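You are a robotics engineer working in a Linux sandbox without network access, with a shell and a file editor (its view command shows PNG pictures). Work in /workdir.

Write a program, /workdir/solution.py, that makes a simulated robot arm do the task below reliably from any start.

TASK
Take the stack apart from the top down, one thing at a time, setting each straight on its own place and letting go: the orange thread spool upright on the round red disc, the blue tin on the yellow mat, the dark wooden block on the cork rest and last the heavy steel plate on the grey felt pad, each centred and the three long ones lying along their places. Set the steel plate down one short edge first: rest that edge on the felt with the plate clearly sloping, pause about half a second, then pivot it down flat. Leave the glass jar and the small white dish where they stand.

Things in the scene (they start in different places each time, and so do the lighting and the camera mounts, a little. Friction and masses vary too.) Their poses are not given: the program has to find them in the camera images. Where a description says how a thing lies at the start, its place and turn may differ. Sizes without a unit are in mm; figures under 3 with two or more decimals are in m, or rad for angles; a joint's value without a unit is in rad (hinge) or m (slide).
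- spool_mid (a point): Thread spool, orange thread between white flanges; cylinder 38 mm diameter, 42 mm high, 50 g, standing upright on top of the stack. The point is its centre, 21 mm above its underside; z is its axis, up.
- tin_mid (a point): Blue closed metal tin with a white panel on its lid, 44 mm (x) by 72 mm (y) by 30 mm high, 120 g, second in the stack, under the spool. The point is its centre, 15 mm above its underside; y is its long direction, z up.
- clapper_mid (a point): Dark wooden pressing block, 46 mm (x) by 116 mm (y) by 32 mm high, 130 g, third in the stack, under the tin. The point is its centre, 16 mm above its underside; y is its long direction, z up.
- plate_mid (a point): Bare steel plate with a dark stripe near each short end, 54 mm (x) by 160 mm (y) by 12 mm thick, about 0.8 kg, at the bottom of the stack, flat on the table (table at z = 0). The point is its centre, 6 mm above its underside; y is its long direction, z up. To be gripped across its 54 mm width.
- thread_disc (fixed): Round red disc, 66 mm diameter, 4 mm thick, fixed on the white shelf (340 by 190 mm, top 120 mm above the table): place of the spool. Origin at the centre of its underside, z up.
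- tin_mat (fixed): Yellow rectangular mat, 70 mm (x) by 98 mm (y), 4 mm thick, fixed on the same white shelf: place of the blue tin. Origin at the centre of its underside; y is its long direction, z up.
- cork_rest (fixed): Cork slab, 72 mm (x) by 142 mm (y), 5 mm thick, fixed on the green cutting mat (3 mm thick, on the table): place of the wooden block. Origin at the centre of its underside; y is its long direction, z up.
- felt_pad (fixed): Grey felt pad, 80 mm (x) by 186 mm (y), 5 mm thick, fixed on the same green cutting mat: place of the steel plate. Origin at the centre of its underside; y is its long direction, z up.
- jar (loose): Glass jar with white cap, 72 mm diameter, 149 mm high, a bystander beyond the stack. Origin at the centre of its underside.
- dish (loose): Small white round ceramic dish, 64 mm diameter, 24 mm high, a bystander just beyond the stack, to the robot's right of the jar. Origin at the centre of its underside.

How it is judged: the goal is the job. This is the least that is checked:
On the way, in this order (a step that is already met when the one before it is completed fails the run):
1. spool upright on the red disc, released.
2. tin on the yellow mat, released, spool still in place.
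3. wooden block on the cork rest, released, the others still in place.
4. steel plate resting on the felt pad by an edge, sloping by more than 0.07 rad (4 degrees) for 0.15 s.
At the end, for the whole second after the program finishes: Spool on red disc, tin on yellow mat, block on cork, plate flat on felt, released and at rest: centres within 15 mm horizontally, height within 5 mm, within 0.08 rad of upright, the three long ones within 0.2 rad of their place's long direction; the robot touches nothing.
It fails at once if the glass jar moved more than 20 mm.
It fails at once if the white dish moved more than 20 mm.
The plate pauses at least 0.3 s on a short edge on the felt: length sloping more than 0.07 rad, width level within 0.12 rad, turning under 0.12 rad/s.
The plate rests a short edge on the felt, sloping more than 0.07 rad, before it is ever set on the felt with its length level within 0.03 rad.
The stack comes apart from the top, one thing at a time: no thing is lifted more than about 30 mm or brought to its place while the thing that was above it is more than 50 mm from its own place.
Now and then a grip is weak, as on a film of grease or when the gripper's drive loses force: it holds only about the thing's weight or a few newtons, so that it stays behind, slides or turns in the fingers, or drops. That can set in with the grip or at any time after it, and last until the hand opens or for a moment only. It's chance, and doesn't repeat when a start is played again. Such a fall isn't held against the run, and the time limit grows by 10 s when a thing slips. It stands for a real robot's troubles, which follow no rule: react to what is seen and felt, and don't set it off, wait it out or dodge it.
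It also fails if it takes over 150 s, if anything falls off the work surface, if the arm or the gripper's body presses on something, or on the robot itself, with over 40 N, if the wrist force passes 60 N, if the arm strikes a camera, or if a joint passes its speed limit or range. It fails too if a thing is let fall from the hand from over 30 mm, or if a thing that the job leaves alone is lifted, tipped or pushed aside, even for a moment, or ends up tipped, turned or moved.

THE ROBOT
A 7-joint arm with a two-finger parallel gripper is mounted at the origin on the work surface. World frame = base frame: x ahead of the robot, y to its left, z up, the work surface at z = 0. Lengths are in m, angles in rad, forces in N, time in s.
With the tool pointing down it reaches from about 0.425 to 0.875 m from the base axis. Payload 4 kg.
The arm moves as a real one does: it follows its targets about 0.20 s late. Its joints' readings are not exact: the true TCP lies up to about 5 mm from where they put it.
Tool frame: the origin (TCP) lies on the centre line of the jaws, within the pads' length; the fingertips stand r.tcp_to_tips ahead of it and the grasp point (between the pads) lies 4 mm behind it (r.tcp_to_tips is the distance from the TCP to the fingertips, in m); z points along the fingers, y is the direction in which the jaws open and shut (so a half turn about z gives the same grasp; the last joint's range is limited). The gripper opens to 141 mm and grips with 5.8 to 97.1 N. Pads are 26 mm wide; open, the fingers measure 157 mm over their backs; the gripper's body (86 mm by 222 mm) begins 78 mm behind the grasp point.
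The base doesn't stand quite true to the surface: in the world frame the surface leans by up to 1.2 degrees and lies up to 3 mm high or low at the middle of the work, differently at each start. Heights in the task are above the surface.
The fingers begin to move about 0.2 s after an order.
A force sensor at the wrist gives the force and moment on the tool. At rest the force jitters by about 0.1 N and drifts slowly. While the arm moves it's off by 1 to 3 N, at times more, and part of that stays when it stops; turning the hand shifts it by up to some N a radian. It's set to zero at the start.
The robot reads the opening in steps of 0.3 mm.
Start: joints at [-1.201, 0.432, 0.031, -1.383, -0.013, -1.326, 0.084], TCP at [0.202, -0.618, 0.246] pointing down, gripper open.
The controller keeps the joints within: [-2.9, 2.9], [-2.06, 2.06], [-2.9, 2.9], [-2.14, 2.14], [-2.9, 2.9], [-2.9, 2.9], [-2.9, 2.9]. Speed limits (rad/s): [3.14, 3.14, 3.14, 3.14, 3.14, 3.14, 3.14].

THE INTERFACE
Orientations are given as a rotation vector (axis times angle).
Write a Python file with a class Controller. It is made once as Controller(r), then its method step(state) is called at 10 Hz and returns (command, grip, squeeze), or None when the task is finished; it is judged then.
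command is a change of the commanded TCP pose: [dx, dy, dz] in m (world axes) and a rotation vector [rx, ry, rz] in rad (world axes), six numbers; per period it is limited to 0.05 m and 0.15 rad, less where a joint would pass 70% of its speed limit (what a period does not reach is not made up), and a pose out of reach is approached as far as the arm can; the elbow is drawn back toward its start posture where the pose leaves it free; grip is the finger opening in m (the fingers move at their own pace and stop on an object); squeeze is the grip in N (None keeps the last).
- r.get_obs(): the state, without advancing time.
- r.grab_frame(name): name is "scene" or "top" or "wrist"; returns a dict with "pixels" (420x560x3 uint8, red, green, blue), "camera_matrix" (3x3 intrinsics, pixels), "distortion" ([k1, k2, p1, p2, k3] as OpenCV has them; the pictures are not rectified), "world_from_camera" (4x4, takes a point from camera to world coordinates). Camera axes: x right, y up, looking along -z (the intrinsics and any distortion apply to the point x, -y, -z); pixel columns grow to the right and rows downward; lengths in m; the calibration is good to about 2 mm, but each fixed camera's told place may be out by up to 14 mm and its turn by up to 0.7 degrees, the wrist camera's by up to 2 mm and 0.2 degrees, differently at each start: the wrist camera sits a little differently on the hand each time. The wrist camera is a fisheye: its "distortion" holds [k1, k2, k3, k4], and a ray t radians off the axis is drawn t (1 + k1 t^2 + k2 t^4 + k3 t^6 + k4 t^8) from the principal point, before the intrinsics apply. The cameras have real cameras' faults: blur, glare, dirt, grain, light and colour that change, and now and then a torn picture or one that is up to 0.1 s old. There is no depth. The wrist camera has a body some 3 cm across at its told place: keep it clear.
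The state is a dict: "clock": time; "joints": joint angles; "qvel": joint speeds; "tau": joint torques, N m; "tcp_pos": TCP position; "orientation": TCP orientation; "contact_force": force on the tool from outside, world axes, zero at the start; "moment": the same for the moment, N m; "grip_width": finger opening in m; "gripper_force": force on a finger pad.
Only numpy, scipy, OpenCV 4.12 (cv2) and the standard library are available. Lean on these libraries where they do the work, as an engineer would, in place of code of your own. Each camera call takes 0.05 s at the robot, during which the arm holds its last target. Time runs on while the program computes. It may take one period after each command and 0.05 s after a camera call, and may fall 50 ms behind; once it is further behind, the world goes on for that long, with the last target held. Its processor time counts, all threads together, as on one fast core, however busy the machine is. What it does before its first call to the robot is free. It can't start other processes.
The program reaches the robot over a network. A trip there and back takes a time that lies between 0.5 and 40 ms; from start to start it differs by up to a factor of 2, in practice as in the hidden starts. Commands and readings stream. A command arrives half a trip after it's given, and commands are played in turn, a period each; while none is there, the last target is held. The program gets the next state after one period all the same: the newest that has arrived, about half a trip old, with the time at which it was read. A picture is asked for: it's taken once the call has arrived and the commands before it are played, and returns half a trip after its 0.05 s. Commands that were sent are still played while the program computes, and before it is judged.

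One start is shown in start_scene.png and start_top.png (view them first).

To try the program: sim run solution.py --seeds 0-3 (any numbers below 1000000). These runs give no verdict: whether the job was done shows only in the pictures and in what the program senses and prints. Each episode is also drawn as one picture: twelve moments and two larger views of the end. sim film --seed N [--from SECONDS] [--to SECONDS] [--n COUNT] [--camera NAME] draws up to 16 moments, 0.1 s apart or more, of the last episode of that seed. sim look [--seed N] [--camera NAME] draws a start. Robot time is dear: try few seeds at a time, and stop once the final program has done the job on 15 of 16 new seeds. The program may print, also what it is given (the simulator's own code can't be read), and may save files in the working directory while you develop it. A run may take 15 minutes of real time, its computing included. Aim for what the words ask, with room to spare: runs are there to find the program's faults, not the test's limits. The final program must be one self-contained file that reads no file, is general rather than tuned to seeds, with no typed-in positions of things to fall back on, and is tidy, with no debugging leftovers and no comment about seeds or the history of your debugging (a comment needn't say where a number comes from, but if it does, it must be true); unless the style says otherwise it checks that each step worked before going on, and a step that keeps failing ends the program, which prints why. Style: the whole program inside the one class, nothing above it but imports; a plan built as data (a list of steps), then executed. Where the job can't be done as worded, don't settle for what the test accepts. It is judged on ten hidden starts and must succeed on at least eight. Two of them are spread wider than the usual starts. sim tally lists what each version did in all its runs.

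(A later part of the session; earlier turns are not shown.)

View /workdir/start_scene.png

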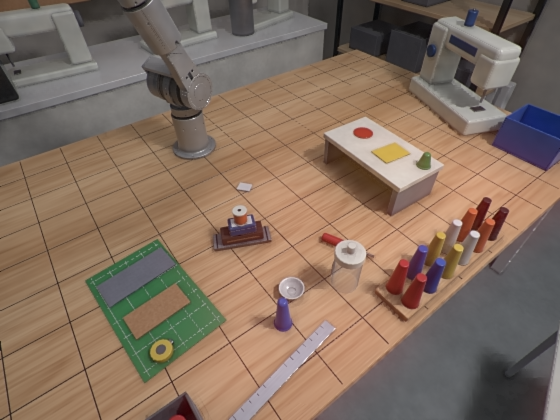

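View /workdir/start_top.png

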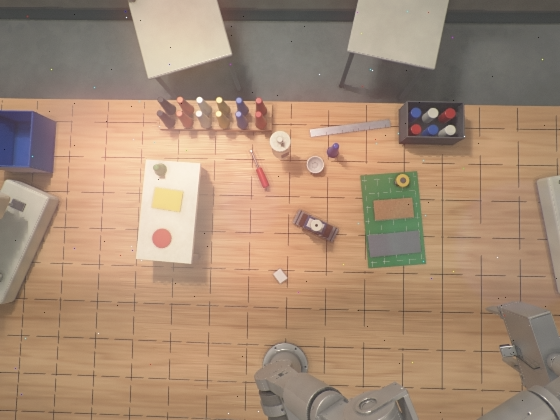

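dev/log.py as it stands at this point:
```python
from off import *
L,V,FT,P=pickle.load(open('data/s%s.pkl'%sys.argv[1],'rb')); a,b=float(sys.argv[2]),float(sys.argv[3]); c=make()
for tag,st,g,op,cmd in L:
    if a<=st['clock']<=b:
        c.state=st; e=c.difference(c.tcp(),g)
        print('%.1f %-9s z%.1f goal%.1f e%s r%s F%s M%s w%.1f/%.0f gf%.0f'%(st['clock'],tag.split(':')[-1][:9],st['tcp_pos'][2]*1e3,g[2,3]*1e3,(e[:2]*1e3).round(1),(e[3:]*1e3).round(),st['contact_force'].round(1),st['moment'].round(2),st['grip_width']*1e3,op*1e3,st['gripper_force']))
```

```bash
cd /workdir; python3 dev/log.py 1 15.4 28 | cut -c1-150; python3 dev/log.py 1 62 81 | cut -c1-150 | awk 'NR>8'
```

```text
15.4 locate    z167.2 goal166.1 e[ -0.7 -20.5] r[-5. -2.  4.] F[1.7 4.9 0.2] M[0.04 0.01 0.09] w109.9/110 gf0
15.5 pick      z166.8 goal163.9 e[ -3.5 -20.2] r[-5. -2.  1.] F[ 1.5  4.7 -0. ] M[0.02 0.01 0.09] w109.9/54 gf0
15.8 pick      z166.4 goal157.8 e[-11.6 -20.1] r[-4. -2. -7.] F[1.3 4.9 0.1] M[0.03 0.02 0.08] w109.9/54 gf0
15.9 pick      z165.0 goal150.0 e[-21.7 -19.9] r[ -5.  -0. -15.] F[1.1 4.6 0.5] M[0.02 0.03 0.08] w109.9/54 gf0
16.0 pick      z160.8 goal142.5 e[-29.6 -19.6] r[ -5.   3. -19.] F[0.6 3.9 0.1] M[0.05 0.1  0.08] w103.3/54 gf0
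16.1 pick      z155.9 goal137.2 e[-28.6 -19.6] r[ -5.   1. -19.] F[-0.2  3.7 -0.7] M[0.03 0.02 0.09] w90.0/54 gf0
16.2 pick      z149.8 goal136.1 e[-20.4 -19.9] r[ -5.   0. -13.] F[ 0.5  5.3 -0.6] M[ 0.03 -0.01  0.07] w75.8/54 gf0
16.3 pick      z143.8 goal136.1 e[-11.6 -20.3] r[-5. -1. -7.] F[ 2.1  6.1 -0.2] M[ 0.04 -0.04  0.08] w61.9/54 gf0
16.4 pick      z139.7 goal136.1 e[ -4.9 -20.7] r[-5. -3. -2.] F[ 1.9  5.  -0.8] M[ 0.04 -0.03  0.1 ] w54.9/54 gf0
16.5 pick      z137.8 goal136.1 e[ -1.8 -20.9] r[-5. -4.  0.] F[ 1.   4.7 -0.5] M[ 0.04 -0.    0.08] w54.0/54 gf0
16.6 pick      z137.0 goal136.1 e[ -1.2 -20.8] r[-5. -2.  1.] F[ 1.5  4.9 -0. ] M[ 0.03 -0.01  0.08] w54.0/54 gf0
16.7 pick      z136.7 goal136.1 e[ -2.1 -20.6] r[-4.  1.  1.] F[-0.   5.1  0.7] M[0.04 0.14 0.09] w54.0/54 gf0
16.8 pick      z136.6 goal136.1 e[ -1.5 -20.4] r[-4. -0.  2.] F[1.1 5.1 0.1] M[0.03 0.02 0.1 ] w54.0/54 gf0
16.9 pick      z136.5 goal136.1 e[ -1.  -20.3] r[-3. -1.  2.] F[ 1.4  4.8 -0. ] M[0.03 0.01 0.07] w54.0/54 gf0
17.0 pick      z136.4 goal136.1 e[ -0.7 -20.3] r[-3. -1.  2.] F[1.2 4.7 0.1] M[0.02 0.02 0.08] w54.0/54 gf0
17.1 pick      z136.4 goal136.1 e[ -0.4 -19.9] r[-4. -1.  1.] F[1.1 4.9 0.1] M[0.02 0.02 0.08] w54.0/54 gf0
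17.2 pick      z136.3 goal136.1 e[ -0.  -18.7] r[-3. -1. -0.] F[ 1.   5.2 -0.3] M[0.02 0.01 0.08] w54.0/54 gf0
17.3 pick      z136.1 goal136.1 e[  0.4 -16.9] r[-3. -1. -1.] F[ 1.6  4.5 -0.5] M[0.03 0.01 0.07] w54.0/54 gf0
17.4 pick      z136.0 goal136.1 e[  0.9 -14.4] r[-2. -1. -1.] F[ 1.1  4.3 -0.3] M[0.03 0.01 0.08] w54.0/54 gf0
17.5 pick      z135.8 goal136.1 e[  1.4 -11.6] r[-2. -1. -0.] F[ 1.9  4.7 -0.3] M[ 0.03 -0.02  0.08] w54.0/54 gf0
17.6 pick      z135.7 goal136.1 e[ 0.9 -8.8] r[-1. -0.  1.] F[0.8 5.  0.1] M[0.03 0.01 0.08] w54.0/54 gf0
17.7 pick      z135.8 goal136.1 e[ 0.4 -6.2] r[-0. -0.  1.] F[ 1.8  5.6 -0.5] M[0.02 0.   0.08] w54.0/54 gf0
17.8 pick      z136.0 goal136.1 e[-0.  -3.7] r[ 0. -0.  1.] F[ 1.4  5.  -0. ] M[0.02 0.02 0.08] w54.0/54 gf0
17.9 pick      z136.2 goal134.3 e[-0.3 -1.4] r[ 0. -1.  2.] F[ 1.6  5.1 -0.2] M[0.05 0.01 0.09] w54.0/54 gf0
18.0 pick      z136.3 goal129.6 e[-0.4  0.7] r[ 1. -1.  2.] F[ 1.3  5.4 -0. ] M[ 0.07 -0.01  0.08] w54.0/54 gf0
18.1 pick      z135.8 goal122.9 e[-1.1  1.2] r[1. 1. 2.] F[1.8 5.  0.1] M[ 0.02 -0.    0.08] w54.0/54 gf0
18.2 pick      z134.5 goal115.2 e[-1.2  1.8] r[ 1. -1.  2.] F[1.5 5.1 0.4] M[0.02 0.01 0.08] w54.0/54 gf0
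18.3 pick      z130.8 goal107.4 e[-0.6  1.9] r[ 0. -3.  3.] F[1.7 5.4 0. ] M[0.04 0.01 0.1 ] w54.0/54 gf0
18.4 pick      z124.2 goal100.5 e[-0.7  1.5] r[-1. -2.  2.] F[2.3 4.1 0.3] M[ 0.02 -0.    0.08] w54.0/54 gf0
18.5 pick      z116.6 goal95.4 e[-0.9  1.4] r[-0. -1.  2.] F[0.8 5.3 0.5] M[ 0.03 -0.    0.09] w54.0/54 gf0
18.6 pick      z109.0 goal93.1 e[-1.   1.4] r[0. 0. 1.] F[1.4 5.5 0.2] M[0.02 0.   0.1 ] w54.0/54 gf0
18.7 pick      z102.4 goal93.1 e[-1.1  1.3] r[0. 1. 1.] F[ 1.5  3.9 -0.1] M[0.03 0.01 0.09] w54.0/54 gf0
18.8 pick      z97.7 goal93.1 e[-1.2  1.3] r[0. 1. 1.] F[ 1.5  4.9 -0.2] M[ 0.03 -0.    0.08] w54.0/54 gf0
18.9 pick      z95.2 goal93.1 e[-1.2  1.3] r[1. 1. 1.] F[ 1.5  4.5 -0.1] M[0.02 0.   0.08] w54.0/54 gf0
19.0 pick      z94.2 goal93.1 e[-1.1  1.3] r[1. 1. 1.] F[1.3 4.7 0.1] M[ 0.03 -0.01  0.09] w54.0/54 gf0
19.1 pick      z93.7 goal93.1 e[-1.   1.3] r[1. 1. 1.] F[ 1.3  4.6 -0. ] M[0.02 0.01 0.08] w54.0/54 gf0
19.2 pick      z93.5 goal93.1 e[-0.9  1.2] r[1. 0. 1.] F[1.3 4.7 0.2] M[0.03 0.   0.08] w54.0/54 gf0
19.3 pick      z93.2 goal93.1 e[-0.8  1. ] r[1. 0. 0.] F[1.6 4.6 0.1] M[0.03 0.01 0.08] w54.0/54 gf0
19.4 pick      z92.9 goal93.1 e[-0.7  0.8] r[1. 1. 0.] F[1.6 4.7 0.1] M[0.02 0.01 0.08] w54.0/54 gf0
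19.5 pick      z92.7 goal93.1 e[-0.7  0.6] r[ 1.  1. -0.] F[1.5 4.8 0.2] M[0.04 0.   0.09] w54.0/54 gf0
19.6 pick      z92.5 goal93.1 e[-0.7  0.4] r[ 1.  1. -0.] F[1.3 4.7 0.1] M[0.03 0.01 0.08] w54.0/0 gf0
19.7 pick      z92.5 goal93.1 e[-0.7  0.3] r[ 1.  1. -1.] F[1.3 4.6 0.2] M[0.03 0.01 0.07] w54.0/0 gf0
19.8 pick      z92.4 goal93.1 e[-0.7  0.2] r[ 1.  1. -1.] F[1.4 4.6 0.1] M[0.03 0.   0.08] w54.0/0 gf0
19.9 pick      z92.4 goal93.1 e[-0.7  0.2] r[ 1.  1. -1.] F[1.4 4.7 0. ] M[0.03 0.01 0.07] w47.3/0 gf0
20.0 pick      z92.4 goal93.1 e[-0.7  0. ] r[ 0.  1. -0.] F[1.3 4.8 0.2] M[0.02 0.02 0.08] w37.4/0 gf25
20.1 pick      z92.4 goal93.1 e[-0.6 -0. ] r[0. 1. 0.] F[1.2 5.  0.3] M[0.06 0.02 0.08] w37.4/0 gf25
20.2 pick      z92.4 goal93.1 e[-0.6 -0.1] r[0. 1. 0.] F[1.2 5.  0.4] M[0.08 0.03 0.08] w37.4/0 gf25
20.3 pick      z92.4 goal93.1 e[-0.6 -0.1] r[-0.  1.  1.] F[1.2 5.  0.5] M[0.09 0.03 0.08] w37.4/0 gf25
20.4 pick      z92.4 goal95.6 e[-0.6 -0.1] r[-0.  1.  1.] F[1.1 5.  0.2] M[0.08 0.06 0.08] w37.4/0 gf25
20.7 pick      z92.6 goal101.0 e[-0.  -0.2] r[-0.  1.  0.] F[ 1.4  4.7 -0.4] M[0.04 0.01 0.08] w37.4/0 gf25
20.8 pick      z93.0 goal106.2 e[ 0.6 -0.3] r[-1. -0.  0.] F[ 1.3  4.5 -0.6] M[ 0.02 -0.03  0.07] w37.4/0 gf25
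20.9 pick      z95.0 goal108.1 e[ 0.1 -0.3] r[-1.  2. -0.] F[ 0.5  4.1 -1.3] M[0.03 0.02 0.08] w37.4/0 gf25
21.0 pick      z99.5 goal108.1 e[ 0.2 -0.4] r[-1.  2. -0.] F[ 1.7  5.7 -0.1] M[0.02 0.01 0.07] w37.4/0 gf25
21.1 pick      z103.7 goal108.1 e[ 0.5 -0.5] r[-0.  0. -0.] F[ 1.5  5.2 -0.2] M[0.03 0.01 0.08] w37.4/0 gf25
21.2 pick      z106.1 goal108.1 e[ 0.4 -0.5] r[-0. -0. -0.] F[ 1.2  5.  -0.8] M[0.04 0.01 0.09] w37.4/0 gf25
21.3 carry     z107.1 goal112.3 e[ 0.3 -0.6] r[-0. -0. -1.] F[ 1.4  5.  -0.6] M[0.04 0.01 0.1 ] w37.4/0 gf25
21.6 carry     z107.9 goal122.7 e[ 0.1 -0.2] r[-0.  0.  0.] F[ 1.2  4.9 -0.8] M[0.01 0.02 0.08] w37.4/0 gf25
21.7 carry     z109.6 goal135.9 e[-0.  -0.1] r[-0.  1.  0.] F[ 1.3  4.6 -0.3] M[0.03 0.01 0.09] w37.4/0 gf25
21.8 carry     z115.0 goal148.3 e[-0.1 -0.2] r[-0.  1. -0.] F[ 1.4  5.1 -0.5] M[0.02 0.01 0.08] w37.4/0 gf25
21.9 carry     z124.3 goal156.6 e[-2.3  3.9] r[-0.  0.  7.] F[ 0.2  4.6 -0.5] M[0.02 0.01 0.09] w37.4/0 gf25
22.0 carry     z135.6 goal158.1 e[-8.  14.8] r[ 0. -1. 25.] F[ 0.6  5.2 -0.8] M[0.04 0.04 0.09] w37.4/0 gf25
22.1 carry     z145.9 goal158.1 e[-15.4  31.2] r[ 1. -1. 52.] F[ 1.6  6.6 -0.6] M[0.11 0.07 0.09] w37.4/0 gf25
22.2 carry     z152.8 goal158.1 e[-22.3  49.1] r[ 1. -2. 79.] F[ 2.3  6.4 -0.9] M[0.15 0.02 0.09] w37.4/0 gf25
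22.3 carry     z157.9 goal158.1 e[-27.   64.9] r[ -1.  -5. 103.] F[2.  4.  0.1] M[0.08 0.04 0.09] w37.4/0 gf25
22.4 carry     z158.9 goal158.1 e[-29.5  80.1] r[ -1.  -4. 121.] F[ 1.8  4.3 -1. ] M[0.11 0.05 0.08] w37.4/0 gf25
22.5 carry     z159.2 goal158.1 e[-28.7  93.9] r[ -1.  -3. 136.] F[0.9 4.  0. ] M[0.1  0.02 0.08] w37.4/0 gf25
22.6 carry     z159.4 goal158.1 e[-24.9 105.2] r[ -1.  -2. 146.] F[2.7 4.1 0.6] M[0.11 0.01 0.08] w37.4/0 gf25
22.7 carry     z159.6 goal158.1 e[-19.  113.2] r[ -1.  -2. 151.] F[1.6 2.  0.5] M[ 0.09 -0.    0.07] w37.4/0 gf25
22.8 carry     z159.6 goal158.1 e[-11.7 117.1] r[ -2.  -2. 151.] F[2.3 4.7 0.2] M[ 0.07 -0.01  0.07] w37.4/0 gf25
22.9 carry     z159.6 goal158.1 e[ -4.  116.4] r[ -2.  -2. 146.] F[ 3.7  3.9 -0.2] M[ 0.05 -0.02  0.07] w37.4/0 gf25
23.0 carry     z159.6 goal158.1 e[  2.8 110.8] r[ -2.  -2. 136.] F[ 3.1  4.1 -0.7] M[ 0.03 -0.02  0.06] w37.4/0 gf25
23.1 carry     z159.5 goal158.1 e[ 8.  99.9] r[ -3.  -2. 121.] F[ 0.3  4.5 -3.8] M[ 0.   -0.02  0.06] w37.4/0 gf25
23.2 carry     z159.5 goal158.1 e[10.8 82.7] r[-5. -4. 99.] F[4.3 3.  0.1] M[ 0.02 -0.04  0.05] w37.4/0 gf25
23.3 carry     z159.7 goal158.1 e[ 8.5 58.4] r[-7. -4. 69.] F[1.  3.4 1.4] M[-0.   -0.04  0.05] w37.4/0 gf25
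23.4 carry     z159.7 goal156.7 e[ 3.5 31.9] r[-8. -3. 36.] F[ 1.   3.  -0.3] M[-0.06  0.02  0.07] w37.4/0 gf25
23.5 carry     z159.4 goal156.2 e[ 0.5 13.1] r[-7. -4. 13.] F[ 2.   0.8 -1.2] M[-0.14  0.03  0.04] w37.4/0 gf25
23.6 carry     z158.5 goal156.2 e[-1.1  3.6] r[-4. -3.  2.] F[ 1.4  1.4 -0.1] M[-0.08  0.04  0.04] w37.4/0 gf25
23.7 carry     z157.3 goal156.2 e[-0.7  0.8] r[-2. -2.  0.] F[ 1.2  2.1 -0.7] M[-0.02  0.02  0.06] w37.4/0 gf25
23.8 carry     z156.7 goal156.2 e[0.1 0.4] r[-1. -1.  0.] F[ 1.7  2.2 -0.5] M[ 0.02 -0.    0.05] w37.4/0 gf25
23.9 carry     z156.1 goal156.2 e[0.3 0.6] r[0. 0. 1.] F[ 1.5  2.4 -0.5] M[ 0.01 -0.    0.04] w37.4/0 gf25
24.0 carry     z155.7 goal156.2 e[-0.1  1.2] r[3. 3. 1.] F[ 1.7  3.2 -0.7] M[0.01 0.   0.05] w37.4/0 gf25
24.1 carry     z155.2 goal156.2 e[0.3 0.8] r[2. 4. 1.] F[ 1.5  2.6 -0.4] M[0.02 0.01 0.05] w37.4/0 gf25
24.2 carry     z154.8 goal156.2 e[0.9 0.1] r[2. 3. 1.] F[ 1.3  2.8 -0. ] M[ 0.01 -0.01  0.04] w37.4/0 gf25
24.3 carry     z154.7 goal156.2 e[ 1.  -0.1] r[1. 2. 1.] F[ 1.7  2.3 -0.4] M[ 0.02 -0.    0.05] w37.4/0 gf25
24.4 carry     z155.2 goal156.2 e[ 0.5 -0.1] r[1. 1. 0.] F[ 1.5  2.8 -0.6] M[0.01 0.   0.05] w37.4/0 gf25
24.5 set_flat  z155.9 goal152.6 e[ 0.1 -0.2] r[-0.  0.  0.] F[ 1.9  2.9 -0.8] M[ 0.02 -0.    0.06] w37.4/0 gf25
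24.8 set_flat  z156.9 goal146.5 e[-0.3 -0.2] r[-1. -2. -1.] F[ 1.6  2.9 -0.3] M[0.02 0.   0.06] w37.4/0 gf25
24.9 set_flat  z155.8 goal144.2 e[-0.3 -0.2] r[-1. -2. -0.] F[ 1.5  2.9 -0.5] M[0.02 0.01 0.05] w37.4/0 gf25
25.0 set_flat  z153.5 goal144.2 e[-0.2 -0.3] r[-2. -3. -0.] F[ 1.8  2.2 -0.4] M[0.01 0.01 0.05] w37.4/0 gf25
25.1 set_flat  z151.2 goal144.2 e[-0.1 -0.3] r[-3. -5. -0.] F[ 2.   2.6 -0.1] M[0.01 0.01 0.04] w37.4/0 gf25
25.2 set_flat  z149.5 goal144.2 e[-0.1 -0.4] r[-3. -5. -1.] F[1.8 2.9 0.1] M[0.02 0.   0.06] w37.4/0 gf25
25.3 set_flat  z147.8 goal144.2 e[-0.2 -0.3] r[-3. -4. -1.] F[ 1.8  2.7 -0.1] M[0.03 0.02 0.05] w37.4/0 gf25
25.4 set_flat  z146.6 goal144.2 e[-0.2 -0.2] r[-2. -3. -1.] F[ 1.3  2.9 -0.1] M[0.02 0.01 0.05] w37.4/0 gf25
25.5 set_flat  z145.8 goal143.2 e[-0.3 -0.2] r[-2. -2. -1.] F[ 1.5  2.8 -0.8] M[0.03 0.01 0.05] w37.4/0 gf25
25.6 set_flat  z145.2 goal142.2 e[-0.3 -0.2] r[-1. -2. -1.] F[ 1.7  2.8 -0.4] M[0.03 0.01 0.05] w37.4/0 gf25
25.7 set_flat  z144.5 goal141.2 e[-0.4 -0.2] r[-1. -2. -0.] F[ 1.7  2.5 -0.6] M[0.02 0.01 0.05] w37.4/0 gf25
25.8 set_flat  z143.6 goal140.2 e[-0.4 -0.1] r[-1. -1. -1.] F[ 1.4  3.  -0.3] M[0.01 0.   0.05] w37.4/0 gf25
25.9 set_flat  z142.7 goal139.2 e[-0.4 -0.1] r[-1. -1. -1.] F[ 1.7  2.8 -0.3] M[0.03 0.01 0.05] w37.4/0 gf25
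26.0 set_flat  z141.8 goal138.2 e[-0.4 -0.1] r[-1. -1. -1.] F[ 1.6  2.7 -0.1] M[0.01 0.01 0.04] w37.4/0 gf25
26.1 set_flat  z141.1 goal137.2 e[-0.4 -0.2] r[-1. -2. -0.] F[1.5 2.9 1.2] M[0.07 0.07 0.04] w37.4/0 gf25
26.2 set_flat  z141.0 goal139.2 e[-0.1 -0.5] r[-2. -2. -2.] F[1.1 4.1 7.5] M[0.25 0.2  0.03] w37.4/0 gf25
26.3 set_flat  z140.9 goal139.2 e[ 0.2 -0.8] r[-3. -2. -4.] F[ 0.6  4.6 11.6] M[0.28 0.35 0.05] w37.4/0 gf25
26.4 set_flat  z140.9 goal139.2 e[ 0.4 -1. ] r[-4. -2. -4.] F[-0.1  4.6 13.1] M[0.32 0.43 0.04] w37.4/0 gf25
26.5 set_flat  z140.8 goal139.2 e[ 0.6 -1.2] r[-4. -2. -4.] F[-0.1  5.  14.8] M[0.37 0.47 0.04] w37.4/0 gf25
26.6 set_flat  z140.8 goal139.2 e[ 0.8 -1.4] r[-4. -2. -4.] F[-0.5  5.2 16. ] M[0.4  0.54 0.05] w37.4/0 gf25
26.7 set_flat  z140.8 goal139.2 e[ 0.8 -1.5] r[-4. -2. -4.] F[-0.4  5.  15.3] M[0.36 0.51 0.04] w37.4/0 gf25
26.8 release   z140.8 goal139.2 e[ 0.9 -1.4] r[-4. -2. -4.] F[-0.3  4.8 15.3] M[0.35 0.49 0.04] w37.4/54 gf25
26.9 release   z140.8 goal139.2 e[ 0.8 -1.4] r[-4. -2. -4.] F[-0.2  4.8 15.3] M[0.33 0.48 0.04] w37.4/54 gf25
27.0 release   z140.8 goal139.2 e[ 0.8 -1.4] r[-4. -2. -4.] F[-0.1  4.7 15.2] M[0.3  0.44 0.05] w37.4/54 gf25
27.1 release   z138.0 goal139.2 e[ 1. -1.] r[-3. -3. -4.] F[ 1.8  2.5 -2.1] M[ 0.03 -0.06  0.05] w44.4/54 gf0
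27.2 release   z137.6 goal139.2 e[-0.8 -0.1] r[ 1.  1. -4.] F[ 1.8  2.5 -0.6] M[ 0.01 -0.    0.04] w52.6/54 gf0
27.3 release   z137.5 goal139.2 e[-0.6  0. ] r[ 1.  1. -3.] F[1.7 2.5 0.1] M[0.01 0.   0.06] w54.0/54 gf0
27.4 release   z137.7 goal143.4 e[-0.7  0.1] r[ 1.  1. -2.] F[1.7 2.6 0.1] M[ 0.02 -0.01  0.05] w54.0/54 gf0
27.5 release   z138.7 goal153.9 e[-0.5 -0.1] r[-0. -0. -1.] F[1.5 2.3 0.1] M[0.02 0.   0.06] w54.0/54 gf0
27.6 release   z140.3 goal167.3 e[-0.6  0. ] r[-1. -1. -1.] F[2.  2.8 0.2] M[-0.   -0.02  0.04] w54.0/54 gf0
27.7 release   z144.7 goal180.2 e[-2.5  1.4] r[ 2.  3. -1.] F[ 0.6  3.5 -1.3] M[0.07 0.06 0.07] w54.0/54 gf0
27.8 release   z154.8 goal189.1 e[-1.8  0.9] r[ 1.  2. -1.] F[0.5 2.4 0.7] M[0.01 0.01 0.04] w54.0/54 gf0
27.9 release   z167.3 goal191.2 e[-0.9  0.2] r[-0. -0. -0.] F[0.8 2.4 0.1] M[0.01 0.01 0.05] w54.0/54 gf0
63.1 pick      z53.5 goal33.5 e[-25.2  13.6] r[  0.  -2. -17.] F[1.8 2.4 1.2] M[0.03 0.02 0.06] w90.0/70 gf0
63.2 pick      z46.8 goal32.1 e[-18.3  10.1] r[ -0.  -2. -13.] F[ 2.7  2.1 -0.4] M[0.   0.01 0.05] w75.8/70 gf0
63.3 pick      z40.3 goal32.1 e[-10.4   5.4] r[-1. -1. -8.] F[2.2 2.5 0.1] M[ 0.01 -0.03  0.05] w70.8/70 gf0
63.4 pick      z35.7 goal32.1 e[-4.7  0.8] r[-1. -2. -7.] F[ 1.   2.5 -0.3] M[ 0.01 -0.04  0.04] w70.2/70 gf0
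63.5 pick      z33.4 goal32.1 e[-1.6 -3. ] r[ -2.  -4. -10.] F[1.3 0.9 0.3] M[-0.14  0.    0.05] w70.2/70 gf0
63.6 pick      z32.4 goal32.1 e[-0.7 -1.2] r[ 1. -3. -7.] F[1.2 2.9 0.8] M[ 0.02 -0.02  0.05] w69.8/70 gf0
63.7 pick      z31.9 goal32.1 e[-1.3 -0.1] r[ 2.  1. -2.] F[1.7 2.7 0.7] M[ 0.   -0.    0.05] w69.8/70 gf0
63.8 pick      z31.6 goal32.1 e[-1.   0.7] r[1. 1. 0.] F[2.2 3.3 0.4] M[ 0.01 -0.04  0.04] w69.8/70 gf0
63.9 pick      z31.2 goal32.1 e[-0.5  1.5] r[0. 1. 2.] F[1.9 2.7 0.4] M[ 0.02 -0.    0.04] w69.8/70 gf0
64.0 pick      z30.9 goal32.1 e[-0.   2.3] r[-0.  1.  5.] F[1.9 3.1 0.3] M[0.   0.   0.06] w69.8/70 gf0
64.1 pick      z30.8 goal32.1 e[0.4 1.8] r[-1.  1.  4.] F[1.3 3.2 0.5] M[-0.01  0.02  0.06] w69.8/70 gf0
64.2 pick      z31.6 goal32.1 e[1.  0.6] r[-1. -1.  2.] F[1.5 2.6 0.3] M[ 0.01 -0.    0.04] w69.8/70 gf0
64.3 pick      z32.2 goal28.4 e[ 0.8 -0.4] r[-0. -2. -0.] F[1.3 2.8 0.1] M[-0.    0.02  0.04] w69.8/70 gf0
64.4 pick      z32.4 goal21.5 e[ 0.3 -1.1] r[-0. -2. -2.] F[1.1 2.6 0.8] M[0.   0.01 0.05] w69.8/70 gf0
64.5 pick      z31.4 goal17.6 e[ 0.1 -1.4] r[ 0. -3. -3.] F[1.7 2.6 0.2] M[0.01 0.02 0.05] w69.8/70 gf0
64.6 pick      z29.3 goal17.6 e[ 0.7 -1.6] r[ 1. -6. -4.] F[2.2 2.8 1. ] M[ 0.01 -0.    0.04] w69.8/70 gf0
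64.7 pick      z25.1 goal17.6 e[ 0.4 -1.9] r[ 0. -5. -3.] F[2.1 2.9 0.5] M[0.   0.   0.06] w69.8/70 gf0
64.8 pick      z21.7 goal17.6 e[-0.1 -1.8] r[ 0. -4. -3.] F[1.5 3.5 1.3] M[-0.    0.    0.06] w69.8/70 gf0
64.9 pick      z19.9 goal17.6 e[-0.2 -1.7] r[ 0. -3. -3.] F[1.5 2.6 0.4] M[0.01 0.   0.05] w69.8/70 gf0
65.0 pick      z19.0 goal17.6 e[-0.3 -1.4] r[ 1. -2. -3.] F[1.4 2.5 0.3] M[0.   0.   0.06] w69.8/70 gf0
65.1 pick      z18.5 goal17.6 e[-0.4 -1.1] r[ 2. -2. -4.] F[1.6 2.9 0.2] M[0.03 0.01 0.05] w69.8/70 gf0
< truncated lines 140-151 >
...6.3 pick      z9.3 goal5.6 e[-0.6 -1.5] r[ 0. -1. -3.] F[1.7 2.8 0.6] M[-0.01  0.    0.05] w69.8/70 gf0
66.4 pick      z8.3 goal4.6 e[-0.5 -1.6] r[ 0. -1. -3.] F[1.9 2.9 0.6] M[0.01 0.01 0.07] w69.8/70 gf0
66.5 pick      z7.3 goal3.6 e[-0.6 -1.6] r[ 0. -1. -3.] F[1.2 3.  4.2] M[0.   0.17 0.04] w69.8/70 gf2
66.6 pick      z7.2 goal5.6 e[-0.5 -1.6] r[ 1. -1. -4.] F[-0.6  4.5 13. ] M[ 0.01  0.82 -0.06] w69.8/70 gf6
66.7 pick      z7.1 goal5.6 e[-0.5 -1.6] r[ 1. -0. -4.] F[-1.9  5.4 19.5] M[ 0.01  1.28 -0.12] w69.8/70 gf10
66.8 pick      z7.1 goal5.6 e[-0.5 -1.6] r[ 1. -0. -4.] F[-2.4  5.9 21.6] M[ 0.08  1.45 -0.14] w69.8/70 gf11
66.9 pick      z7.0 goal5.6 e[-0.5 -1.6] r[ 0.  0. -4.] F[-2.7  6.  22.8] M[ 0.11  1.57 -0.16] w69.8/70 gf11
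67.0 pick      z7.0 goal5.6 e[-0.5 -1.6] r[ 0.  0. -4.] F[-3.4  6.7 24.7] M[ 0.14  1.74 -0.2 ] w69.8/70 gf12
67.1 pick      z7.0 goal5.6 e[-0.5 -1.6] r[-0.  1. -4.] F[-3.9  7.1 26.8] M[ 0.17  1.91 -0.21] w69.8/70 gf13
67.2 pick      z6.9 goal7.1 e[-0.5 -1.6] r[-0.  1. -5.] F[-4.3  7.4 29.2] M[ 0.2   2.11 -0.25] w69.8/70 gf14
67.3 pick      z6.9 goal7.1 e[-0.5 -1.6] r[-0.  1. -4.] F[-4.6  7.8 31. ] M[ 0.21  2.21 -0.27] w69.8/70 gf15
67.4 pick      z7.0 goal7.1 e[-0.5 -1.6] r[-0.  1. -4.] F[-3.4  6.7 24.6] M[ 0.22  1.75 -0.21] w69.8/0 gf12
67.5 pick      z7.0 goal7.1 e[-0.5 -1.6] r[-1.  1. -4.] F[-2.4  6.4 21.2] M[ 0.21  1.48 -0.17] w69.8/0 gf10
67.6 pick      z7.0 goal7.1 e[-0.5 -1.6] r[-1.  1. -4.] F[-2.3  6.3 19.8] M[ 0.2   1.36 -0.15] w69.8/0 gf10
67.7 pick      z6.8 goal7.1 e[-2.2 -4.2] r[-6.  5. -0.] F[-5.  -0.3 17.3] M[-1.22  2.01 -0.06] w63.2/0 gf9
67.8 pick      z6.9 goal7.1 e[-3.4 -8.4] r[ -4.   5. -16.] F[-1.9  7.3 15.5] M[ 0.9   1.2  -0.26] w53.3/0 gf101
67.9 pick      z6.8 goal7.1 e[-3.5 -8.2] r[ -5.   7. -10.] F[-4.7  4.3 21.6] M[ 0.    1.99 -0.13] w53.3/0 gf98
68.0 pick      z6.8 goal7.1 e[-3.5 -8.2] r[-6.  7. -9.] F[-5.1  2.2 18.8] M[-0.51  1.95 -0.2 ] w53.3/0 gf97
68.1 pick      z6.8 goal7.1 e[-3.5 -8.2] r[-6.  7. -9.] F[-4.4  2.3 18.5] M[-0.51  1.82 -0.21] w53.3/0 gf97
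68.2 pick      z6.8 goal9.6 e[-3.5 -8.2] r[-6.  7. -9.] F[-4.3  2.1 18.3] M[-0.51  1.79 -0.2 ] w53.3/0 gf97
68.5 pick      z6.8 goal15.0 e[-3.5 -8.2] r[-6.  7. -9.] F[-3.7  2.  16.1] M[-0.56  1.62 -0.2 ] w53.3/0 gf96
68.6 pick      z6.9 goal20.2 e[-3.5 -8.2] r[-6.  7. -9.] F[-1.6  1.2  3.9] M[-0.63  1.05 -0.07] w53.3/0 gf94
68.7 pick      z7.8 goal22.1 e[-3.2 -6.2] r[-2.  5. -7.] F[ 2.2  1.7 -8.5] M[ 0.07 -0.05  0.04] w53.3/0 gf90
68.8 pick      z11.6 goal22.1 e[-4.3 -2. ] r[ 1.  6. -4.] F[ 1.3  1.7 -8.6] M[-0.01 -0.    0.05] w53.3/0 gf90
68.9 pick      z15.9 goal22.1 e[-4.2  1.7] r[3. 6. 2.] F[ 1.7  5.5 -8.8] M[0.48 0.09 0.05] w53.3/0 gf90
69.0 pick      z19.3 goal22.1 e[-2.  1.] r[2. 2. 2.] F[ 2.5  2.4 -7.8] M[-0.03 -0.02  0.05] w53.3/0 gf90
69.1 carry     z21.0 goal26.3 e[-1.4  0.7] r[1. 1. 2.] F[ 1.1  2.7 -8.6] M[-0.    0.06  0.05] w53.3/0 gf90
69.4 carry     z22.6 goal36.7 e[-0.8 -0.8] r[ 1. -1. -2.] F[ 1.   2.2 -9.1] M[-0.01  0.04  0.03] w53.3/0 gf90
69.5 carry     z24.3 goal49.9 e[-0.9 -1. ] r[ 1. -0. -3.] F[ 1.1  3.5 -9.9] M[0.03 0.05 0.07] w53.3/0 gf90
69.6 carry     z29.7 goal62.3 e[-1.1 -1.9] r[ 1. -0. -4.] F[ 1.5  2.7 -9.9] M[-0.    0.08  0.04] w53.3/0 gf90
69.7 carry     z39.1 goal70.6 e[-1.6 -5.1] r[  1.  -1. -16.] F[ 1.7  3.5 -8.1] M[0.   0.07 0.05] w53.3/0 gf90
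69.8 carry     z50.4 goal72.1 e[ -3.2 -11.3] r[  1.  -2. -43.] F[ 1.   3.9 -9.9] M[-0.02  0.08  0.05] w53.3/0 gf90
69.9 carry     z60.7 goal72.1 e[ -5.6 -19.8] r[  1.  -3. -80.] F[ 1.   3.1 -7.6] M[-0.04  0.08  0.05] w53.3/0 gf90
70.0 carry     z67.7 goal72.1 e[ -8.4 -30. ] r[  -1.   -3. -122.] F[ 1.1  1.7 -7.7] M[-0.11  0.11  0.06] w53.3/0 gf90
70.1 carry     z70.8 goal72.1 e[-10.8 -38.6] r[  -1.   -2. -164.] F[ 2.4  1.7 -8.8] M[-0.14  0.11  0.05] w53.3/0 gf90
70.2 carry     z71.8 goal72.1 e[-12.1 -45.8] r[   0.   -1. -199.] F[ 0.6  2.9 -7.8] M[-0.06  0.08  0.04] w53.3/0 gf90
70.3 carry     z72.2 goal72.1 e[-12.5 -53.1] r[   0.   -1. -228.] F[ 0.5  2.5 -8.3] M[-0.07  0.06  0.05] w53.3/0 gf90
70.4 carry     z72.3 goal72.1 e[-11.9 -60.3] r[   1.   -1. -256.] F[ 1.2  5.  -7.1] M[-0.07  0.07  0.05] w53.3/0 gf90
70.5 carry     z72.4 goal72.1 e[-10.4 -67.2] r[   1.   -1. -281.] F[ 2.3  3.3 -9.1] M[-0.07  0.06  0.07] w53.3/0 gf90
70.6 carry     z72.5 goal72.1 e[ -8.  -73.4] r[   1.   -1. -303.] F[ 2.3  3.1 -8.1] M[-0.05  0.05  0.07] w53.3/0 gf90
70.7 carry     z72.9 goal72.1 e[ -4.7 -78.8] r[   1.   -1. -322.] F[  4.3   4.  -10.9] M[-0.05  0.04  0.08] w53.3/0 gf90
70.8 carry     z73.5 goal72.1 e[ -0.6 -83.2] r[   2.   -2. -336.] F[  1.6   5.8 -10.1] M[-0.04  0.02  0.09] w53.3/0 gf90
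70.9 carry     z74.3 goal72.1 e[  4.1 -86.5] r[   3.   -3. -347.] F[ 0.   3.  -7.7] M[-0.04  0.04  0.09] w53.3/0 gf90
71.0 carry     z75.4 goal72.1 e[  9.2 -88.6] r[   4.   -5. -353.] F[ 0.4  5.5 -8.4] M[-0.02  0.02  0.1 ] w53.3/0 gf90
71.1 carry     z75.6 goal72.1 e[ 14.1 -89.5] r[   5.   -5. -356.] F[ 0.3  3.6 -6.9] M[-0.01  0.02  0.1 ] w53.3/0 gf90
71.2 carry     z75.7 goal72.1 e[ 18.9 -89.2] r[   5.   -5. -354.] F[ -1.1   2.5 -10.1] M[0.   0.04 0.1 ] w53.3/0 gf90
71.3 carry     z75.7 goal72.1 e[ 23.4 -87.7] r[   5.   -4. -348.] F[-1.3  5.8 -7.4] M[0.02 0.02 0.1 ] w53.3/0 gf90
71.4 carry     z75.8 goal72.1 e[ 27.2 -84.6] r[   5.   -4. -337.] F[ 0.5  7.  -9.1] M[0.02 0.03 0.11] w53.3/0 gf90
71.5 carry     z75.8 goal72.1 e[ 29.9 -79.9] r[   5.   -4. -321.] F[-1.6  8.7 -9. ] M[0.03 0.02 0.1 ] w53.3/0 gf90
71.6 carry     z75.8 goal72.1 e[ 31.  -73.2] r[   5.   -4. -299.] F[ 1.1  9.5 -6.5] M[0.03 0.01 0.11] w53.3/0 gf90
71.7 carry     z75.8 goal72.1 e[ 31.2 -66.3] r[   6.   -3. -275.] F[-0.4  6.4 -8.5] M[0.12 0.08 0.1 ] w53.3/0 gf90
71.8 carry     z75.8 goal72.1 e[ 31.1 -60. ] r[   5.   -3. -250.] F[-1.2  8.1 -6.4] M[0.06 0.07 0.11] w53.3/0 gf90
71.9 carry     z75.8 goal72.1 e[ 29.2 -52.2] r[   5.   -3. -221.] F[-0.8  6.8 -7.4] M[0.1  0.11 0.11] w53.3/0 gf90
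72.0 carry     z75.8 goal72.1 e[ 26.  -43.9] r[   5.   -2. -188.] F[-2.3  8.4 -8.3] M[0.1  0.12 0.11] w53.3/0 gf90
72.1 carry     z75.8 goal72.1 e[ 21.4 -34.8] r[   5.   -2. -152.] F[-4.8  9.4 -8.9] M[0.12 0.13 0.11] w53.3/0 gf90
72.2 carry     z75.7 goal72.0 e[ 15.7 -25.2] r[   5.   -2. -112.] F[-3.4  8.9 -9.3] M[0.18 0.18 0.12] w53.3/0 gf90
72.3 carry     z74.7 goal68.0 e[  9.5 -16. ] r[  4.  -1. -71.] F[-3.2  6.5 -9.1] M[0.14 0.16 0.1 ] w53.3/0 gf90
72.4 carry     z73.7 goal61.5 e[ 4.6 -9. ] r[  3.  -0. -39.] F[-5.1  7.7 -9.5] M[0.11 0.17 0.1 ] w53.3/0 gf90
72.5 carry     z71.7 goal58.8 e[ 1.  -4.4] r[  1.   1. -17.] F[-5.1  8.5 -7.6] M[0.15 0.16 0.1 ] w53.3/0 gf90
72.6 carry     z67.7 goal58.8 e[-0.5 -2.4] r[-0.  1. -6.] F[-5.2  7.8 -8.5] M[0.08 0.2  0.1 ] w53.3/0 gf90
72.7 carry     z64.0 goal58.8 e[ 0.5 -1.9] r[ 0. -0. -4.] F[-3.7  8.3 -8.3] M[0.04 0.04 0.1 ] w53.3/0 gf90
72.8 carry     z61.6 goal58.8 e[ 0.4 -1.8] r[ 1.  0. -4.] F[-4.3  7.9 -8.5] M[0.06 0.09 0.09] w53.3/0 gf90
72.9 carry     z60.2 goal58.8 e[-0.1 -2. ] r[ 0.  1. -4.] F[-4.3  7.7 -8.7] M[0.04 0.08 0.1 ] w53.3/0 gf90
73.0 carry     z59.4 goal58.8 e[-0.7 -2.4] r[-0.  2. -3.] F[-4.2  7.8 -8.4] M[0.04 0.08 0.09] w53.3/0 gf90
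73.1 carry     z59.1 goal58.8 e[-0.9 -2.5] r[-0.  2. -3.] F[-4.6  7.6 -8.4] M[0.01 0.11 0.1 ] w53.3/0 gf90
73.2 carry     z59.3 goal58.8 e[-0.7 -2. ] r[ 0.  1. -3.] F[-4.1  8.  -8.6] M[0.05 0.09 0.09] w53.3/0 gf90
73.3 carry     z59.4 goal58.8 e[-0.7 -1.7] r[ 1.  1. -3.] F[-4.2  7.5 -8.5] M[0.03 0.09 0.1 ] w53.3/0 gf90
73.4 carry     z59.4 goal58.8 e[-0.6 -1.5] r[ 1.  1. -3.] F[-4.5  7.5 -8.4] M[0.02 0.09 0.1 ] w53.3/0 gf90
73.5 carry     z59.3 goal58.8 e[-0.4 -1. ] r[ 1.  1. -2.] F[-4.5  7.6 -8.8] M[0.03 0.09 0.1 ] w53.3/0 gf90
73.6 set_edge_ z59.2 goal57.8 e[-0.3 -0.8] r[14.  0. -2.] F[-4.6  7.9 -8.5] M[0.04 0.09 0.1 ] w53.3/0 gf90
73.9 set_edge_ z58.9 goal55.1 e[ 0.1 -0.7] r[47. -1. -1.] F[-4.8  7.2 -8.7] M[-0.03  0.12  0.1 ] w53.3/0 gf90
74.0 set_edge_ z58.6 goal51.5 e[ 0.2 -0.8] r[87. -1. -1.] F[-4.3  7.4 -8.1] M[0.07 0.09 0.11] w53.3/0 gf90
74.1 set_edge_ z57.1 goal47.7 e[-0.1 -1.6] r[115.  -0.  -2.] F[-4.5  7.4 -8.7] M[0.06 0.11 0.1 ] w53.3/0 gf90
74.2 set_edge_ z54.5 goal44.6 e[ 0.1 -1.6] r[124.  -0.  -1.] F[-4.3  7.3 -7.8] M[0.12 0.1  0.09] w53.3/0 gf90
74.3 set_edge_ z51.0 goal42.7 e[0.7 0.6] r[114.  -2.  -0.] F[-4.3  9.  -9.9] M[0.45 0.02 0.1 ] w53.3/0 gf90
74.4 set_edge_ z47.5 goal42.5 e[0.2 1.9] r[78. -1.  0.] F[-4.4  7.7 -8.6] M[0.48 0.1  0.09] w53.3/0 gf90
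74.5 set_edge_ z44.5 goal42.5 e[-0.1  2.8] r[45. -0.  1.] F[ -4.5   8.  -10.1] M[0.65 0.08 0.09] w53.3/0 gf90
74.8 set_edge_ z42.7 goal42.5 e[0.2 0.7] r[ 5. -1. -1.] F[-4.4  8.4 -9.4] M[0.72 0.1  0.08] w53.3/0 gf90
74.9 set_edge_ z42.8 goal42.5 e[0.3 0.3] r[ 3. -1. -1.] F[-4.4  8.4 -8.9] M[0.73 0.12 0.08] w53.3/0 gf90
75.0 set_edge_ z42.9 goal42.5 e[0.7 0. ] r[ 1. -2. -1.] F[-4.6  8.3 -9.3] M[0.73 0.12 0.08] w53.3/0 gf90
75.1 set_edge_ z42.9 goal42.5 e[ 1.  -0.2] r[ 0. -2. -0.] F[-4.2  8.4 -9.2] M[0.7  0.08 0.08] w53.3/0 gf90
75.2 set_edge_ z42.8 goal41.5 e[ 0.6 -0.1] r[ 0. -1. -0.] F[-4.2  8.4 -9.1] M[0.72 0.12 0.08] w53.3/0 gf90
75.3 set_edge_ z42.7 goal40.5 e[ 0.3 -0. ] r[ 0. -1. -0.] F[-4.5  8.2 -9.4] M[0.74 0.11 0.09] w53.3/0 gf90
75.4 set_edge_ z42.4 goal39.5 e[ 0.1 -0.2] r[-0. -0. -0.] F[-4.4  8.3 -9.2] M[0.74 0.09 0.1 ] w53.3/0 gf90
75.5 set_edge_ z41.7 goal38.5 e[-0.2 -0.6] r[-2.  1. -1.] F[-4.4  8.  -9.1] M[0.73 0.1  0.09] w53.3/0 gf90
75.6 set_edge_ z40.8 goal37.5 e[-0.3 -0.8] r[-2.  1. -1.] F[-3.7  8.1 -9.2] M[0.72 0.1  0.09] w53.3/0 gf90
75.7 set_edge_ z39.8 goal36.5 e[-0.2 -0.4] r[-1.  0. -1.] F[-4.   8.6 -8.9] M[0.74 0.1  0.08] w53.3/0 gf90
75.8 set_edge_ z38.8 goal35.5 e[-0.1 -0.2] r[-0.  0. -1.] F[-4.3  8.3 -9. ] M[0.74 0.09 0.09] w53.3/0 gf90
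75.9 set_edge_ z37.8 goal34.5 e[-0.  -0.1] r[-0.  0. -0.] F[-4.   8.  -9.5] M[0.73 0.1  0.08] w53.3/0 gf90
76.0 set_edge_ z36.8 goal33.5 e[ 0. -0.] r[ 0.  0. -0.] F[-4.8  8.2 -9.6] M[0.73 0.11 0.09] w53.3/0 gf90
76.1 set_edge_ z35.8 goal32.5 e[0.1 0.1] r[ 0. -0. -0.] F[-4.4  8.1 -9.5] M[0.74 0.11 0.09] w53.3/0 gf90
76.2 set_edge_ z34.8 goal31.5 e[0.1 0.2] r[ 1. -0. -0.] F[-4.5  8.2 -9.3] M[0.72 0.12 0.08] w53.3/0 gf90
76.3 set_edge_ z33.9 goal30.5 e[0.2 0.2] r[ 1. -0. -0.] F[-4.5  8.3 -9.4] M[0.72 0.12 0.08] w53.3/0 gf90
76.4 set_edge_ z32.9 goal29.5 e[0.2 0.3] r[ 1. -0. -0.] F[-4.1  7.9 -9.3] M[0.73 0.09 0.07] w53.3/0 gf90
76.5 set_edge_ z32.0 goal28.5 e[0.3 0.4] r[ 1. -0. -0.] F[-4.3  7.9 -8.3] M[0.72 0.15 0.08] w53.3/0 gf90
76.6 set_edge_ z31.4 goal27.5 e[0.4 0.4] r[ 1. -1.  0.] F[-5.   7.6 -5.6] M[0.69 0.28 0.12] w53.3/0 gf90
76.7 set_edge_ z30.8 goal29.5 e[0.6 0.5] r[ 1. -1.  0.] F[-5.1  7.  -2.9] M[0.68 0.39 0.11] w53.3/0 gf90
76.8 set_edge_ z30.1 goal29.5 e[0.8 0.5] r[ 2. -1. -0.] F[-5.2  6.7 -0.3] M[0.68 0.5  0.14] w53.3/0 gf90
76.9 set_edge_ z30.0 goal29.5 e[0.8 0.5] r[ 2. -2. -0.] F[-4.8  7.2  0.1] M[0.77 0.41 0.12] w53.3/0 gf90
77.0 set_edge_ z30.0 goal29.5 e[0.7 0.5] r[ 2. -2. -1.] F[-4.3  7.8  0.2] M[0.91 0.26 0.09] w53.3/0 gf90
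77.1 set_edge_ z30.0 goal29.5 e[0.7 0.4] r[ 2. -2. -1.] F[-4.   7.8  0.2] M[1.   0.18 0.1 ] w53.3/0 gf90
77.2 set_edge_ z29.9 goal29.5 e[0.7 0.4] r[ 2. -1. -1.] F[-3.9  7.9  0.5] M[1.01 0.13 0.07] w53.3/0 gf90
77.3 set_edge_ z29.9 goal29.5 e[0.6 0.4] r[ 2. -1. -1.] F[-4.   8.1  0.8] M[1.01 0.13 0.06] w53.3/0 gf90
77.4 set_edge_ z29.8 goal29.5 e[0.6 0.4] r[ 2. -2. -2.] F[-3.8  7.9  0.8] M[1.   0.13 0.06] w53.3/0 gf90
77.5 set_edge_ z29.8 goal29.5 e[0.5 0.4] r[ 2. -2. -3.] F[-3.8  8.   1.4] M[1.01 0.13 0.08] w53.3/0 gf90
77.6 set_edge_ z29.8 goal29.5 e[0.4 0.4] r[ 1. -2. -4.] F[-3.8  7.7  1.5] M[1.   0.12 0.08] w53.3/0 gf90
77.7 set_edge_ z29.7 goal29.5 e[0.4 0.3] r[ 1. -2. -4.] F[-3.8  7.6  1.4] M[1.   0.09 0.05] w53.3/0 gf90
78.0 set_edge_ z29.7 goal29.5 e[0.5 0.4] r[ 1. -1. -2.] F[-3.   8.1  1.2] M[ 1.1  -0.08  0.03] w53.3/0 gf90
78.1 set_edge_ z29.7 goal28.8 e[0.5 0.6] r[-9. -1. -2.] F[-2.9  8.3  1.1] M[ 1.13 -0.12  0.04] w53.3/0 gf90
78.2 set_edge_ z29.7 goal28.0 e[0.5 0.8] r[-18.  -1.  -1.] F[-2.4  8.7  1. ] M[ 1.21 -0.21  0.01] w53.3/0 gf90
78.3 set_edge_ z29.5 goal27.2 e[0.6 1. ] r[-27.   0.  -1.] F[-3.1  7.6  2.4] M[ 0.85 -0.05  0.05] w53.3/0 gf90
78.4 set_edge_ z27.9 goal26.4 e[0.7 0.9] r[-31.   1.  -1.] F[-4.2  6.7  7.6] M[1.02 0.24 0.07] w53.3/0 gf90
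78.5 set_edge_ z27.2 goal25.7 e[0.9 1. ] r[-32.   2.   2.] F[-4.2  7.3  8.1] M[1.01 0.22 0.06] w53.3/0 gf90
78.6 set_edge_ z26.5 goal24.9 e[0.9 1. ] r[-33.   2.   2.] F[-3.5  6.8  8.2] M[1.01 0.22 0.07] w53.3/0 gf90
78.7 set_edge_ z25.7 goal24.1 e[0.9 1. ] r[-33.   2.   2.] F[-3.8  7.4  7.8] M[1.01 0.24 0.05] w53.3/0 gf90
78.8 set_edge_ z24.9 goal23.3 e[0.9 1. ] r[-33.   2.   2.] F[-4.1  7.   7.8] M[1.02 0.25 0.06] w53.3/0 gf90
78.9 set_edge_ z24.2 goal22.5 e[0.9 1. ] r[-33.   2.   2.] F[-4.   6.3  8.9] M[1.03 0.25 0.06] w53.3/0 gf90
79.0 set_edge_ z23.4 goal21.8 e[0.9 1. ] r[-33.   2.   2.] F[-3.9  6.8  7.9] M[1.04 0.26 0.07] w53.3/0 gf90
79.1 set_edge_ z22.6 goal21.0 e[0.9 1. ] r[-33.   2.   2.] F[-3.9  7.   8. ] M[1.07 0.3  0.06] w53.3/0 gf90
79.2 set_edge_ z21.8 goal20.2 e[0.9 1. ] r[-33.   2.   2.] F[-4.5  6.8  8. ] M[1.08 0.31 0.07] w53.3/0 gf90
79.3 set_edge_ z21.1 goal19.4 e[0.9 1. ] r[-33.   2.   2.] F[-4.1  6.7  8.7] M[1.1  0.31 0.08] w53.3/0 gf90
79.4 set_edge_ z20.3 goal18.6 e[0.9 1. ] r[-33.   1.   2.] F[-4.4  7.1  8.5] M[1.12 0.31 0.08] w53.3/0 gf90
79.5 set_edge_ z19.6 goal17.8 e[0.9 1. ] r[-33.   1.   2.] F[-4.4  7.1  8.7] M[1.12 0.32 0.08] w53.3/0 gf90
79.6 set_edge_ z18.8 goal17.0 e[0.9 1.1] r[-33.   1.   2.] F[-3.9  6.6  8.7] M[1.11 0.32 0.08] w53.3/0 gf90
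79.7 set_edge_ z18.1 goal16.2 e[0.8 1.1] r[-33.   0.   1.] F[-3.5  6.9  8.8] M[1.12 0.32 0.07] w53.3/0 gf90
79.8 set_edge_ z17.4 goal15.4 e[0.9 1.1] r[-33.   0.   2.] F[-4.3  7.3  8.5] M[1.22 0.43 0.08] w53.3/0 gf90
79.9 set_edge_ z16.6 goal14.6 e[0.9 1.1] r[-32.   0.   2.] F[-4.5  7.5  9.1] M[1.22 0.47 0.1 ] w53.3/0 gf90
80.0 set_edge_ z16.0 goal13.8 e[0.9 1.1] r[-32.   0.   2.] F[-4.5  7.3 10.2] M[1.17 0.58 0.1 ] w53.3/0 gf90
80.1 set_edge_ z15.6 goal13.8 e[0.9 1.1] r[-22.   0.   2.] F[-5.1  7.  13.7] M[0.96 0.83 0.1 ] w53.3/0 gf92
80.2 set_edge_ z15.5 goal13.8 e[0.9 1. ] r[-13.   0.   2.] F[-5.4  8.1 15.9] M[0.86 0.95 0.09] w53.3/0 gf93
80.3 set_edge_ z15.5 goal13.8 e[0.9 1. ] r[-7.  0.  2.] F[-4.9  8.1 17.1] M[0.78 0.94 0.09] w53.3/0 gf94
80.4 set_edge_ z15.5 goal13.8 e[0.9 1. ] r[-5.  0.  2.] F[-4.4  7.8 17.5] M[0.62 0.77 0.08] w53.3/0 gf94
80.5 release   z15.5 goal13.8 e[0.9 1. ] r[-4.  0.  2.] F[-3.3  7.4 17.6] M[0.45 0.58 0.08] w53.3/70 gf94
80.6 release   z15.5 goal13.8 e[0.9 1. ] r[-3.  0.  2.] F[-3.4  7.2 18.3] M[0.44 0.56 0.09] w53.3/70 gf94
80.7 release   z15.5 goal13.8 e[0.9 1. ] r[-3.  1.  2.] F[-3.6  7.4 18.1] M[0.49 0.58 0.11] w53.3/70 gf94
80.8 release   z15.6 goal13.8 e[3.9 1. ] r[-1. -6.  6.] F[ 2.1  8.  10. ] M[-0.07 -1.03  0.11] w60.2/70 gf5
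80.9 release   z15.7 goal13.8 e[8.1 0. ] r[  6.  -8. -10.] F[ 2.2 14.4  9.6] M[ 1.89 -0.89 -0.21] w68.5/70 gf5
```

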